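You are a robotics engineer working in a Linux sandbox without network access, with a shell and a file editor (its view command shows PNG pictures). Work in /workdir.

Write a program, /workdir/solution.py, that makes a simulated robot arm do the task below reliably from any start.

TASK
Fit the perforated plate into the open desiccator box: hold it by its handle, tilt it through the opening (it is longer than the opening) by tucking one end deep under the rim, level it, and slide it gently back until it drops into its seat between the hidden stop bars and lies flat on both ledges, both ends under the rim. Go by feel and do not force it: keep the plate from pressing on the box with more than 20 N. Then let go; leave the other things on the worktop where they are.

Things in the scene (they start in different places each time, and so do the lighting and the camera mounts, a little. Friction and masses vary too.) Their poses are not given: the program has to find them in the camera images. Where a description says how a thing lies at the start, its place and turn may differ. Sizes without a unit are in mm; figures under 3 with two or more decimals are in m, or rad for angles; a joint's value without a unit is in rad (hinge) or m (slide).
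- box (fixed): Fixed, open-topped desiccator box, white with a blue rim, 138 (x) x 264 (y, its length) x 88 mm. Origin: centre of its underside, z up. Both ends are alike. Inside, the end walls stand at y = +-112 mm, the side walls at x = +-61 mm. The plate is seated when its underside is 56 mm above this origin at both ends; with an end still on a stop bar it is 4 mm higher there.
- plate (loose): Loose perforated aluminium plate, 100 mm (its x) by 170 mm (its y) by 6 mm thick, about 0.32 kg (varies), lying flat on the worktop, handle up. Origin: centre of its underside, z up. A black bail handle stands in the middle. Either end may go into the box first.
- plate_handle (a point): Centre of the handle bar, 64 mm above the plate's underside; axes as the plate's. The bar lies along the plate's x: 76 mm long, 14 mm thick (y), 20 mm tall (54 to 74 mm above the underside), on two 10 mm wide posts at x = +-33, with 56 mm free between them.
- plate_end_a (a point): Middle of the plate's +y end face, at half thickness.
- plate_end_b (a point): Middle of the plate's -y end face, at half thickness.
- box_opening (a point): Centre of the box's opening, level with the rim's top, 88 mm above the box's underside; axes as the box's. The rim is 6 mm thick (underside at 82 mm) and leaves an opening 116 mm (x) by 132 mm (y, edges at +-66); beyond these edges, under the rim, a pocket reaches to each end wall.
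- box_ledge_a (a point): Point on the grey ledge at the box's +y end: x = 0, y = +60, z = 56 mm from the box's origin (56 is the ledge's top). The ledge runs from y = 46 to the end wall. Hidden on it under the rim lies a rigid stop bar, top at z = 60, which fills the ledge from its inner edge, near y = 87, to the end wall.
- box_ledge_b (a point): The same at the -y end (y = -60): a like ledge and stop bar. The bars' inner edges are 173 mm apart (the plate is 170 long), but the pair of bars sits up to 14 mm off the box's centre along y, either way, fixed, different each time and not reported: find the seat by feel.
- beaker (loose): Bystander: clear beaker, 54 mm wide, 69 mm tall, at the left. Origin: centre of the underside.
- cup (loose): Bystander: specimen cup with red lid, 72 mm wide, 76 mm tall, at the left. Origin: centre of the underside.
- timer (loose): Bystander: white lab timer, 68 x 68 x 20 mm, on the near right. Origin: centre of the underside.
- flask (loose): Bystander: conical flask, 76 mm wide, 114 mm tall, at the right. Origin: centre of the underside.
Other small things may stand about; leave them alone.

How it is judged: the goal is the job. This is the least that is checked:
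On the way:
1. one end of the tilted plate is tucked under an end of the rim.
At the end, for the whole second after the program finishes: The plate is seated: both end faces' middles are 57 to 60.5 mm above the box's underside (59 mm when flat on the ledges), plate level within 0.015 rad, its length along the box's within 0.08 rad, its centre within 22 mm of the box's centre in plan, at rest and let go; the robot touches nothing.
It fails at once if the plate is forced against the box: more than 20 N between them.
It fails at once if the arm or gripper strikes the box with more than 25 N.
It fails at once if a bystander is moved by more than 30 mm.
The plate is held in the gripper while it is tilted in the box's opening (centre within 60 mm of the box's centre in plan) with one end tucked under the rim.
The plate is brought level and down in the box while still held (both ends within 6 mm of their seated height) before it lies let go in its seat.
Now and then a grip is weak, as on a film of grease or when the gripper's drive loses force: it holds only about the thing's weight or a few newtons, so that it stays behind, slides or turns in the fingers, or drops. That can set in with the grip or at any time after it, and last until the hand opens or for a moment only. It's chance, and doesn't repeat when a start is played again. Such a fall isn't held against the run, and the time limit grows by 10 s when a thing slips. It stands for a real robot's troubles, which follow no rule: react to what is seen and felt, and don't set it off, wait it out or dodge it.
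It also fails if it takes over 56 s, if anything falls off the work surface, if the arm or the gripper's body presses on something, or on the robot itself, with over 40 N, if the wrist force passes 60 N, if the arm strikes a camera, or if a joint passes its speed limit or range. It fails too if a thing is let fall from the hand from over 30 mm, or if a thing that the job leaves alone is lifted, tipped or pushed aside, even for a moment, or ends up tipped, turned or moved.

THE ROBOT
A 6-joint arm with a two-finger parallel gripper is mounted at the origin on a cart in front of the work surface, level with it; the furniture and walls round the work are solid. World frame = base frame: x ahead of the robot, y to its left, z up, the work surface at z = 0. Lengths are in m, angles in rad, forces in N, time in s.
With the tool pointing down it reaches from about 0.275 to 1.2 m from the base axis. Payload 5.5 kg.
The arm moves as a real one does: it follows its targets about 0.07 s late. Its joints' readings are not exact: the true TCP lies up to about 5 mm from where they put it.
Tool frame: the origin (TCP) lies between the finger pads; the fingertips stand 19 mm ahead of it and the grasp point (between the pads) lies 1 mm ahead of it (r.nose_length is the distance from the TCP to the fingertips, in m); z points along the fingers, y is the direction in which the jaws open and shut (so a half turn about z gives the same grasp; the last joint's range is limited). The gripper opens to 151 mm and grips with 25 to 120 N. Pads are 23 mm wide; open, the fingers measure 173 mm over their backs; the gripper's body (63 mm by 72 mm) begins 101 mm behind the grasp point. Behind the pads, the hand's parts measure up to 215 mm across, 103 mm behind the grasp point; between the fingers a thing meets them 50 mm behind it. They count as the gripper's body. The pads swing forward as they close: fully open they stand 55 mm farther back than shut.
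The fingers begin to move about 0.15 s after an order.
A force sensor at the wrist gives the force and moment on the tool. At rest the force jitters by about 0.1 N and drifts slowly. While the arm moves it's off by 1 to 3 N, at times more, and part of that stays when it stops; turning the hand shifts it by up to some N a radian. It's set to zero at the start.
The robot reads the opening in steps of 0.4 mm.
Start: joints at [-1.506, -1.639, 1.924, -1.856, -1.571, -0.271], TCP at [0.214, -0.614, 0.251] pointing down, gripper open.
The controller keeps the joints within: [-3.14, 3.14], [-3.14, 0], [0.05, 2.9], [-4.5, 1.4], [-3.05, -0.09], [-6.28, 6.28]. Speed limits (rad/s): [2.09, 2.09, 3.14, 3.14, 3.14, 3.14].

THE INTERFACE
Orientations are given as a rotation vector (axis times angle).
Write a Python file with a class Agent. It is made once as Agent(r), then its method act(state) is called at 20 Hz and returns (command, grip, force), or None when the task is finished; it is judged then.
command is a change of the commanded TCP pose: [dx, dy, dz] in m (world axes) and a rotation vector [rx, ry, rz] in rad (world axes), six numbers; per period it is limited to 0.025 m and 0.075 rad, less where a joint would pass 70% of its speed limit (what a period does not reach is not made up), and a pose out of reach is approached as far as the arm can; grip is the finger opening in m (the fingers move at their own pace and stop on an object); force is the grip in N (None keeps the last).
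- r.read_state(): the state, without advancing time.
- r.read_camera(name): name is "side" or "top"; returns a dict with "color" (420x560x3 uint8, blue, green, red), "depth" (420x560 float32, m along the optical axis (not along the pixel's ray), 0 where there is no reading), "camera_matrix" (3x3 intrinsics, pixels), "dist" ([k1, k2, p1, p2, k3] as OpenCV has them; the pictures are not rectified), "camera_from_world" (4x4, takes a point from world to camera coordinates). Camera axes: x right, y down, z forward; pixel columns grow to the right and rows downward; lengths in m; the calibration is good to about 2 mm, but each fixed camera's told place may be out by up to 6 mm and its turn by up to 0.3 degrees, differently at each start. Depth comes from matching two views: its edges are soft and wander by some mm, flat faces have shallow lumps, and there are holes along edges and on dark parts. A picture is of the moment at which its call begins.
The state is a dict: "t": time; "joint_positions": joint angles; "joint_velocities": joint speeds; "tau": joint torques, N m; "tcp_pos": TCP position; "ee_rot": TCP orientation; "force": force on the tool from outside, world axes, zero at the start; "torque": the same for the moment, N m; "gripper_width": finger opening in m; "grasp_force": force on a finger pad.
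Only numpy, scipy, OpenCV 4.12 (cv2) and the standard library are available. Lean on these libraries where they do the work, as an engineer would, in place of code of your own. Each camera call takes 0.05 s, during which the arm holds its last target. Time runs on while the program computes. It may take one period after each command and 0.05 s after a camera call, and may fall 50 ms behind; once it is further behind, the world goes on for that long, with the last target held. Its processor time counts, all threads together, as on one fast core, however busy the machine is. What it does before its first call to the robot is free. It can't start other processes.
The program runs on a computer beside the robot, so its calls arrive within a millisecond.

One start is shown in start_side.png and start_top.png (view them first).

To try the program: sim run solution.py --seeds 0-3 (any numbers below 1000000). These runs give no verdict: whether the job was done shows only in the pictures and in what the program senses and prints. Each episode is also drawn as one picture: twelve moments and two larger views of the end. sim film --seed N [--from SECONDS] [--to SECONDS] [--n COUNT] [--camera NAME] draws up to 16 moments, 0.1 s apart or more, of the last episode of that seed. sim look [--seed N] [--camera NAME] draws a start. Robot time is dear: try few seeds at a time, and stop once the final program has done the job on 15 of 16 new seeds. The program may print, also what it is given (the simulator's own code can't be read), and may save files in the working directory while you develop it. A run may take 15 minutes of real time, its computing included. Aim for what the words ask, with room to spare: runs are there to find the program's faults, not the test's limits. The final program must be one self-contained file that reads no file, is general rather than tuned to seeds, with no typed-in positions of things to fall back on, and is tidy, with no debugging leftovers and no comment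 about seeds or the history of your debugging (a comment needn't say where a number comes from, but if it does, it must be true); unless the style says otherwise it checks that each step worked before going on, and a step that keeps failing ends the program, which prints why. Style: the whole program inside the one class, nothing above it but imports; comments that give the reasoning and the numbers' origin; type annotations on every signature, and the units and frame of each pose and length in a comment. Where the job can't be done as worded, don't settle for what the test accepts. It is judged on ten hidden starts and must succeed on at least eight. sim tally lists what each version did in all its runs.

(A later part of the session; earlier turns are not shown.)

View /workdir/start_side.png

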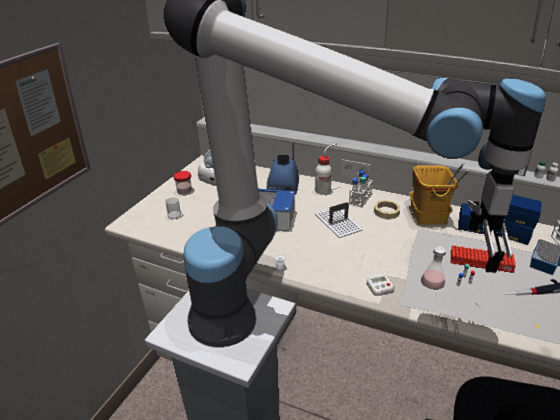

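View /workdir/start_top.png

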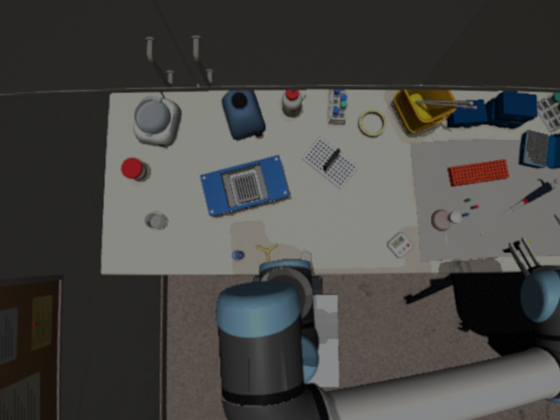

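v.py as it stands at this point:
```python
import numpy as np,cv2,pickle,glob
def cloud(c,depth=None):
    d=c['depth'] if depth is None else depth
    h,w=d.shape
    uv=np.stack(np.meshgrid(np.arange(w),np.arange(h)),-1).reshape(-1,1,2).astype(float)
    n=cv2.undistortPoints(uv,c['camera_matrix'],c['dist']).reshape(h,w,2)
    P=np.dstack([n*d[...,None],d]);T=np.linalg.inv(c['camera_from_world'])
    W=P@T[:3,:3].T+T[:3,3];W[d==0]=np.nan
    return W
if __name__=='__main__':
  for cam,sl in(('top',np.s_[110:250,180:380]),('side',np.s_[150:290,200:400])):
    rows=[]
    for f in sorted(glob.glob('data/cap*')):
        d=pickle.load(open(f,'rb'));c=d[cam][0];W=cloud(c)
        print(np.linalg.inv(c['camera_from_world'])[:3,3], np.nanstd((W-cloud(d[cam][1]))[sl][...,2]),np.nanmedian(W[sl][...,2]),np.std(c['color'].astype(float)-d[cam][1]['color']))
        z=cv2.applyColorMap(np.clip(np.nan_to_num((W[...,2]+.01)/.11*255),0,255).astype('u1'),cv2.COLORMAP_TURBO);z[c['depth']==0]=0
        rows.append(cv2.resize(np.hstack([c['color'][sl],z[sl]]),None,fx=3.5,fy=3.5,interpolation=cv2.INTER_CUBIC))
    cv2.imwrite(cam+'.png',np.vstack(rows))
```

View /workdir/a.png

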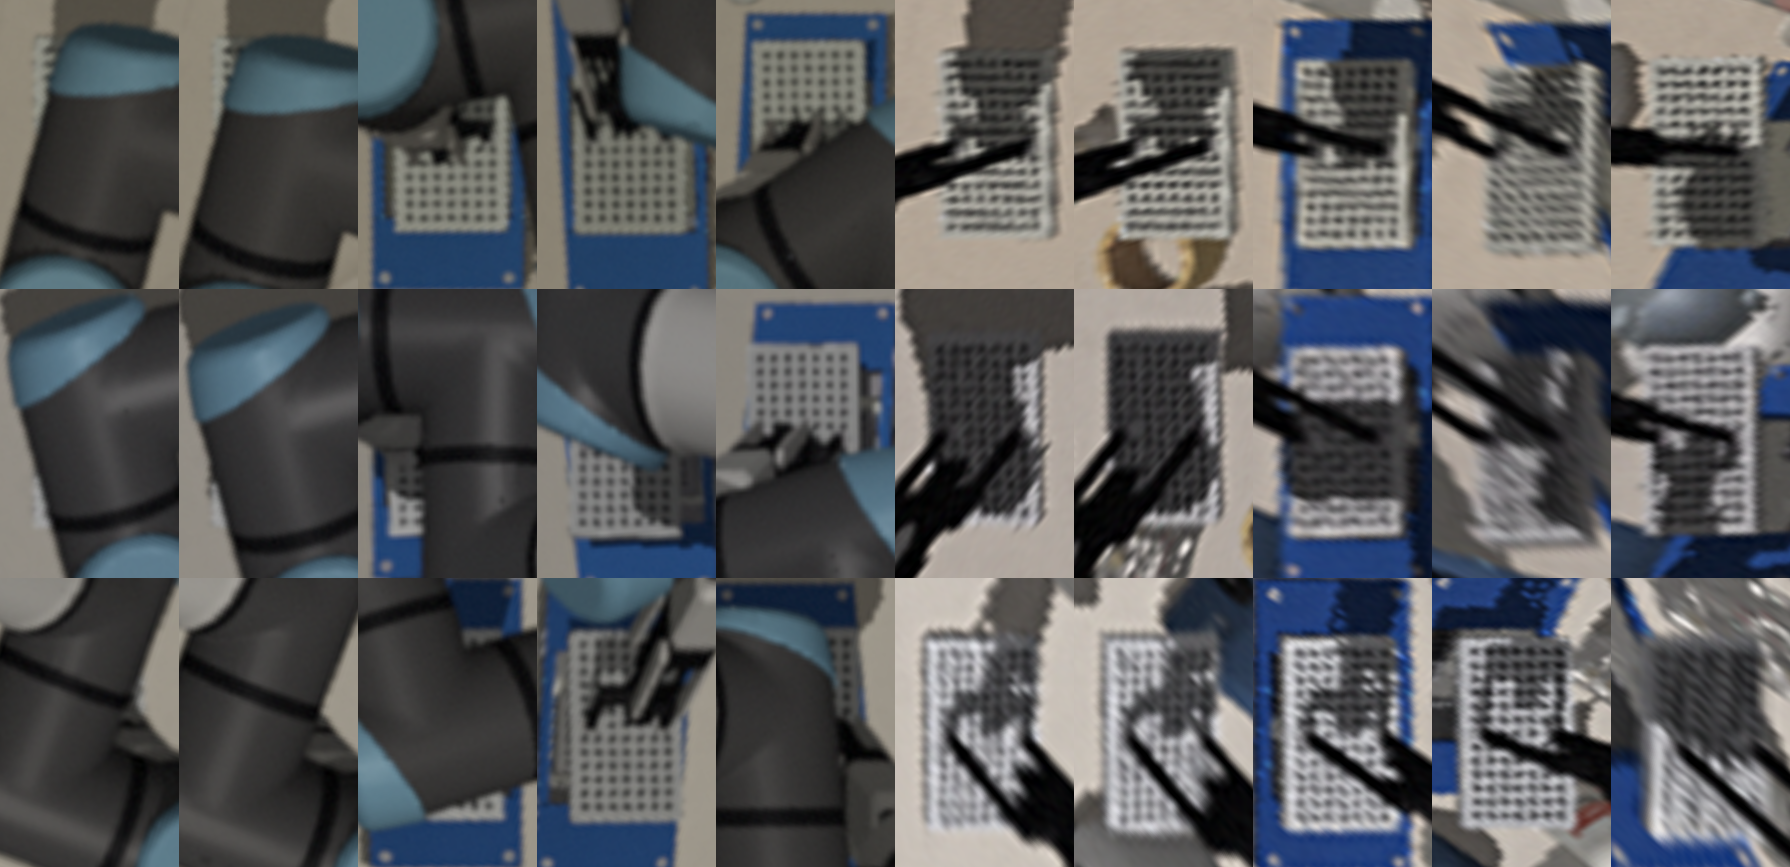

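View /workdir/pics/film_8_0.png

```bash
cd /workdir; cat > q.py <<'E'
from v import *
np.set_printoptions(precision=3,suppress=True,linewidth=200)
d=pickle.load(open('data/cap_308718.pkl','rb'));c=d['side'][0];W=cloud(c).reshape(-1,3)
W=W[(abs(W[:,1])<.5)&(W[:,0]>.45)]
for z in np.arange(.2,.9,.03):
    m=(W[:,2]>z)&(W[:,2]<z+.03)
    if m.any():print(round(z,2),m.sum(),np.percentile(W[m,0],[1,10,50]))
rows=[]
for f in sorted(glob.glob('data/exp*')):
    log,sh=pickle.load(open(f,'rb'));rows.append(np.hstack([sh[k]['color'] for k in('side3','top3','top4')]))
    for t in('close','lift','carry','hold','up','tilt','tilt2','slow'):
        S=[s for a,s,T in log if a==t][-4:];print(t,S[-1]['tcp_pos']*1e3,np.mean([s['force'] for s in S],0),np.mean([s['torque'] for s in S],0),S[-1]['gripper_width'],S[-1]['joint_positions'])
cv2.imwrite('a.png',np.vstack(rows))
E
python3 q.py
```

View /workdir/a.png

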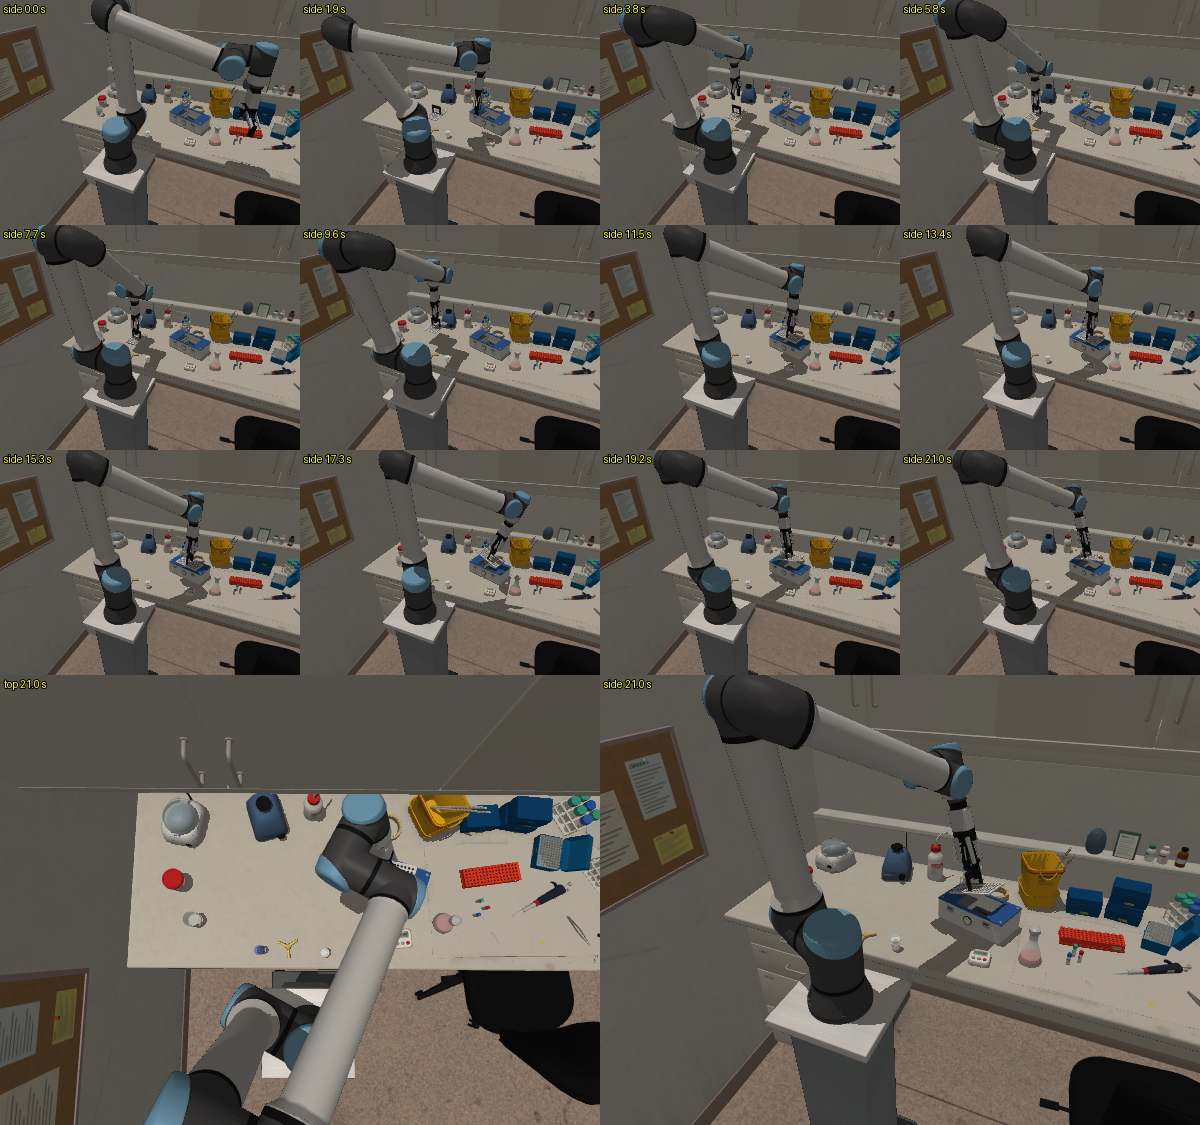

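```text
0.2 1152 [0.938 0.951 0.959]
0.23 1035 [0.927 0.951 0.96 ]
0.26 889 [0.92  0.951 0.96 ]
0.29 732 [0.927 0.951 0.96 ]
0.32 566 [0.888 0.95  0.962]
0.35 363 [0.576 0.947 0.961]
0.38 212 [0.522 0.931 0.959]
0.41 59 [0.583 0.827 0.947]
0.44 11 [0.497 0.528 0.54 ]
0.47 14 [0.459 0.489 0.54 ]
0.5 11 [0.455 0.489 0.621]
0.53 82 [0.515 0.635 0.648]
0.56 641 [0.597 0.625 0.636]
0.59 979 [0.573 0.604 0.612]
0.62 1471 [0.561 0.603 0.608]
0.65 1863 [0.587 0.603 0.608]
0.68 2201 [0.591 0.604 0.609]
0.71 2069 [0.583 0.604 0.61 ]
0.74 378 [0.604 0.608 0.613]
close [ 511.409 -239.993   60.671] [-1.935  0.924  9.335] [ 0.241  0.214 -0.008] 0.01131 [-0.752 -1.624  2.288 -2.236 -1.571  1.845]
lift [ 510.664 -239.302  169.687] [-1.3    0.061 -3.221] [-0.002 -0.021 -0.005] 0.01092 [-0.752 -1.741  2.165 -1.994 -1.571  1.845]
carry [370.959 222.599 155.706] [-1.311  0.325 -3.207] [ 0.034 -0.033 -0.009] 0.01092 [ 0.127 -2.006  2.364 -1.929 -1.571  2.955]
hold [371.358 222.684 148.576] [-2.577  0.139  2.785] [0.168 0.224 0.021] 0.01092 [ 0.127 -2.     2.375 -1.946 -1.571  2.955]
up [370.965 222.603 199.688] [-1.562  0.202 -3.33 ] [ 0.032 -0.031 -0.002] 0.01092 [ 0.127 -2.036  2.299 -1.833 -1.571  2.955]
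tilt [364.633 242.155 196.054] [-1.671  0.652 -3.282] [ 1.567  0.46  -0.012] 0.01092 [ 0.482 -1.898  2.256 -1.867 -1.915  3.321]
tilt2 [377.367 203.046 196.124] [-1.403  0.04  -3.509] [-1.49  -0.518  0.004] 0.01092 [-0.235 -2.047  2.312 -1.647 -1.274  2.565]
slow [392.786 155.506 196.131] [-1.501  0.186 -3.373] [-1.499 -0.519  0.004] 0.01092 [-0.34  -2.026  2.295 -1.621 -1.295  2.458]
close [ 536.12  -179.164   60.6  ] [-0.649  0.415  7.72 ] [0.194 0.08  0.035] 0.01131 [-0.635 -1.624  2.288 -2.236 -1.571  1.309]
lift [ 535.349 -178.633  169.697] [ 0.026 -0.376 -3.567] [-0.016 -0.027  0.005] 0.01092 [-0.635 -1.74   2.164 -1.994 -1.571  1.309]
carry [537.425 215.658 155.69 ] [-0.058 -0.581 -3.466] [ 0.025 -0.03   0.006] 0.01092 [ 0.076 -1.701  2.159 -2.028 -1.571  3.16 ]
hold [537.88  215.72  149.035] [-1.534 -0.711  2.939] [0.136 0.23  0.001] 0.01092 [ 0.076 -1.695  2.167 -2.043 -1.571  3.16 ]
up [537.439 215.662 199.685] [-0.236 -0.581 -3.533] [ 0.027 -0.024  0.006] 0.01092 [ 0.076 -1.735  2.103 -1.938 -1.571  3.16 ]
tilt [536.255 236.208 196.049] [-0.092 -0.674 -3.328] [1.603 0.062 0.003] 0.01092 [ 0.332 -1.609  2.02  -1.883 -1.907  3.432]
tilt2 [538.664 195.117 196.075] [ 0.35  -0.636 -3.606] [-1.557 -0.119  0.004] 0.01092 [-0.204 -1.778  2.165 -1.863 -1.233  2.863]
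slow [541.59  145.22  196.087] [ 0.031 -0.673 -3.326] [-1.564 -0.116  0.01 ] 0.01092 [-0.295 -1.781  2.161 -1.824 -1.243  2.767]
close [550.593 192.542  60.575] [-0.904  0.426  8.113] [0.099 0.375 0.016] 0.01131 [ 0.033 -1.592  2.257 -2.238 -1.571  0.386]
lift [549.725 192.488 169.693] [-0.085  0.221 -3.17 ] [ 0.026 -0.048 -0.006] 0.01092 [ 0.033 -1.707  2.136 -2.    -1.571  0.386]
carry [ 516.979 -132.137  155.709] [ 0.213  0.283 -3.112] [-0.003 -0.045  0.001] 0.01092 [-0.582 -1.788  2.228 -2.01  -1.571 -0.295]
hold [ 517.306 -132.362  148.589] [-1.045  1.128  3.242] [ 0.173  0.425 -0.009] 0.01092 [-0.582 -1.781  2.237 -2.027 -1.571 -0.295]
up [ 516.985 -132.144  199.69 ] [-0.011  0.363 -3.172] [-0.003 -0.045  0.002] 0.01092 [-0.582 -1.822  2.169 -1.917 -1.571 -0.295]
tilt [ 511.206 -151.915  196.125] [-0.094  0.259 -3.373] [-1.515  0.417  0.   ] 0.01092 [-0.851 -1.785  2.149 -1.742 -1.277 -0.592]
tilt2 [ 522.812 -112.416  196.035] [-0.136  0.313 -3.325] [ 1.52  -0.499  0.003] 0.01092 [-0.293 -1.751  2.167 -1.988 -1.921 -0.006]
slow [536.973 -64.491 196.045] [-0.014  0.127 -3.477] [ 1.519 -0.5   -0.005] 0.01092 [-0.201 -1.722  2.135 -1.952 -1.919  0.092]
```

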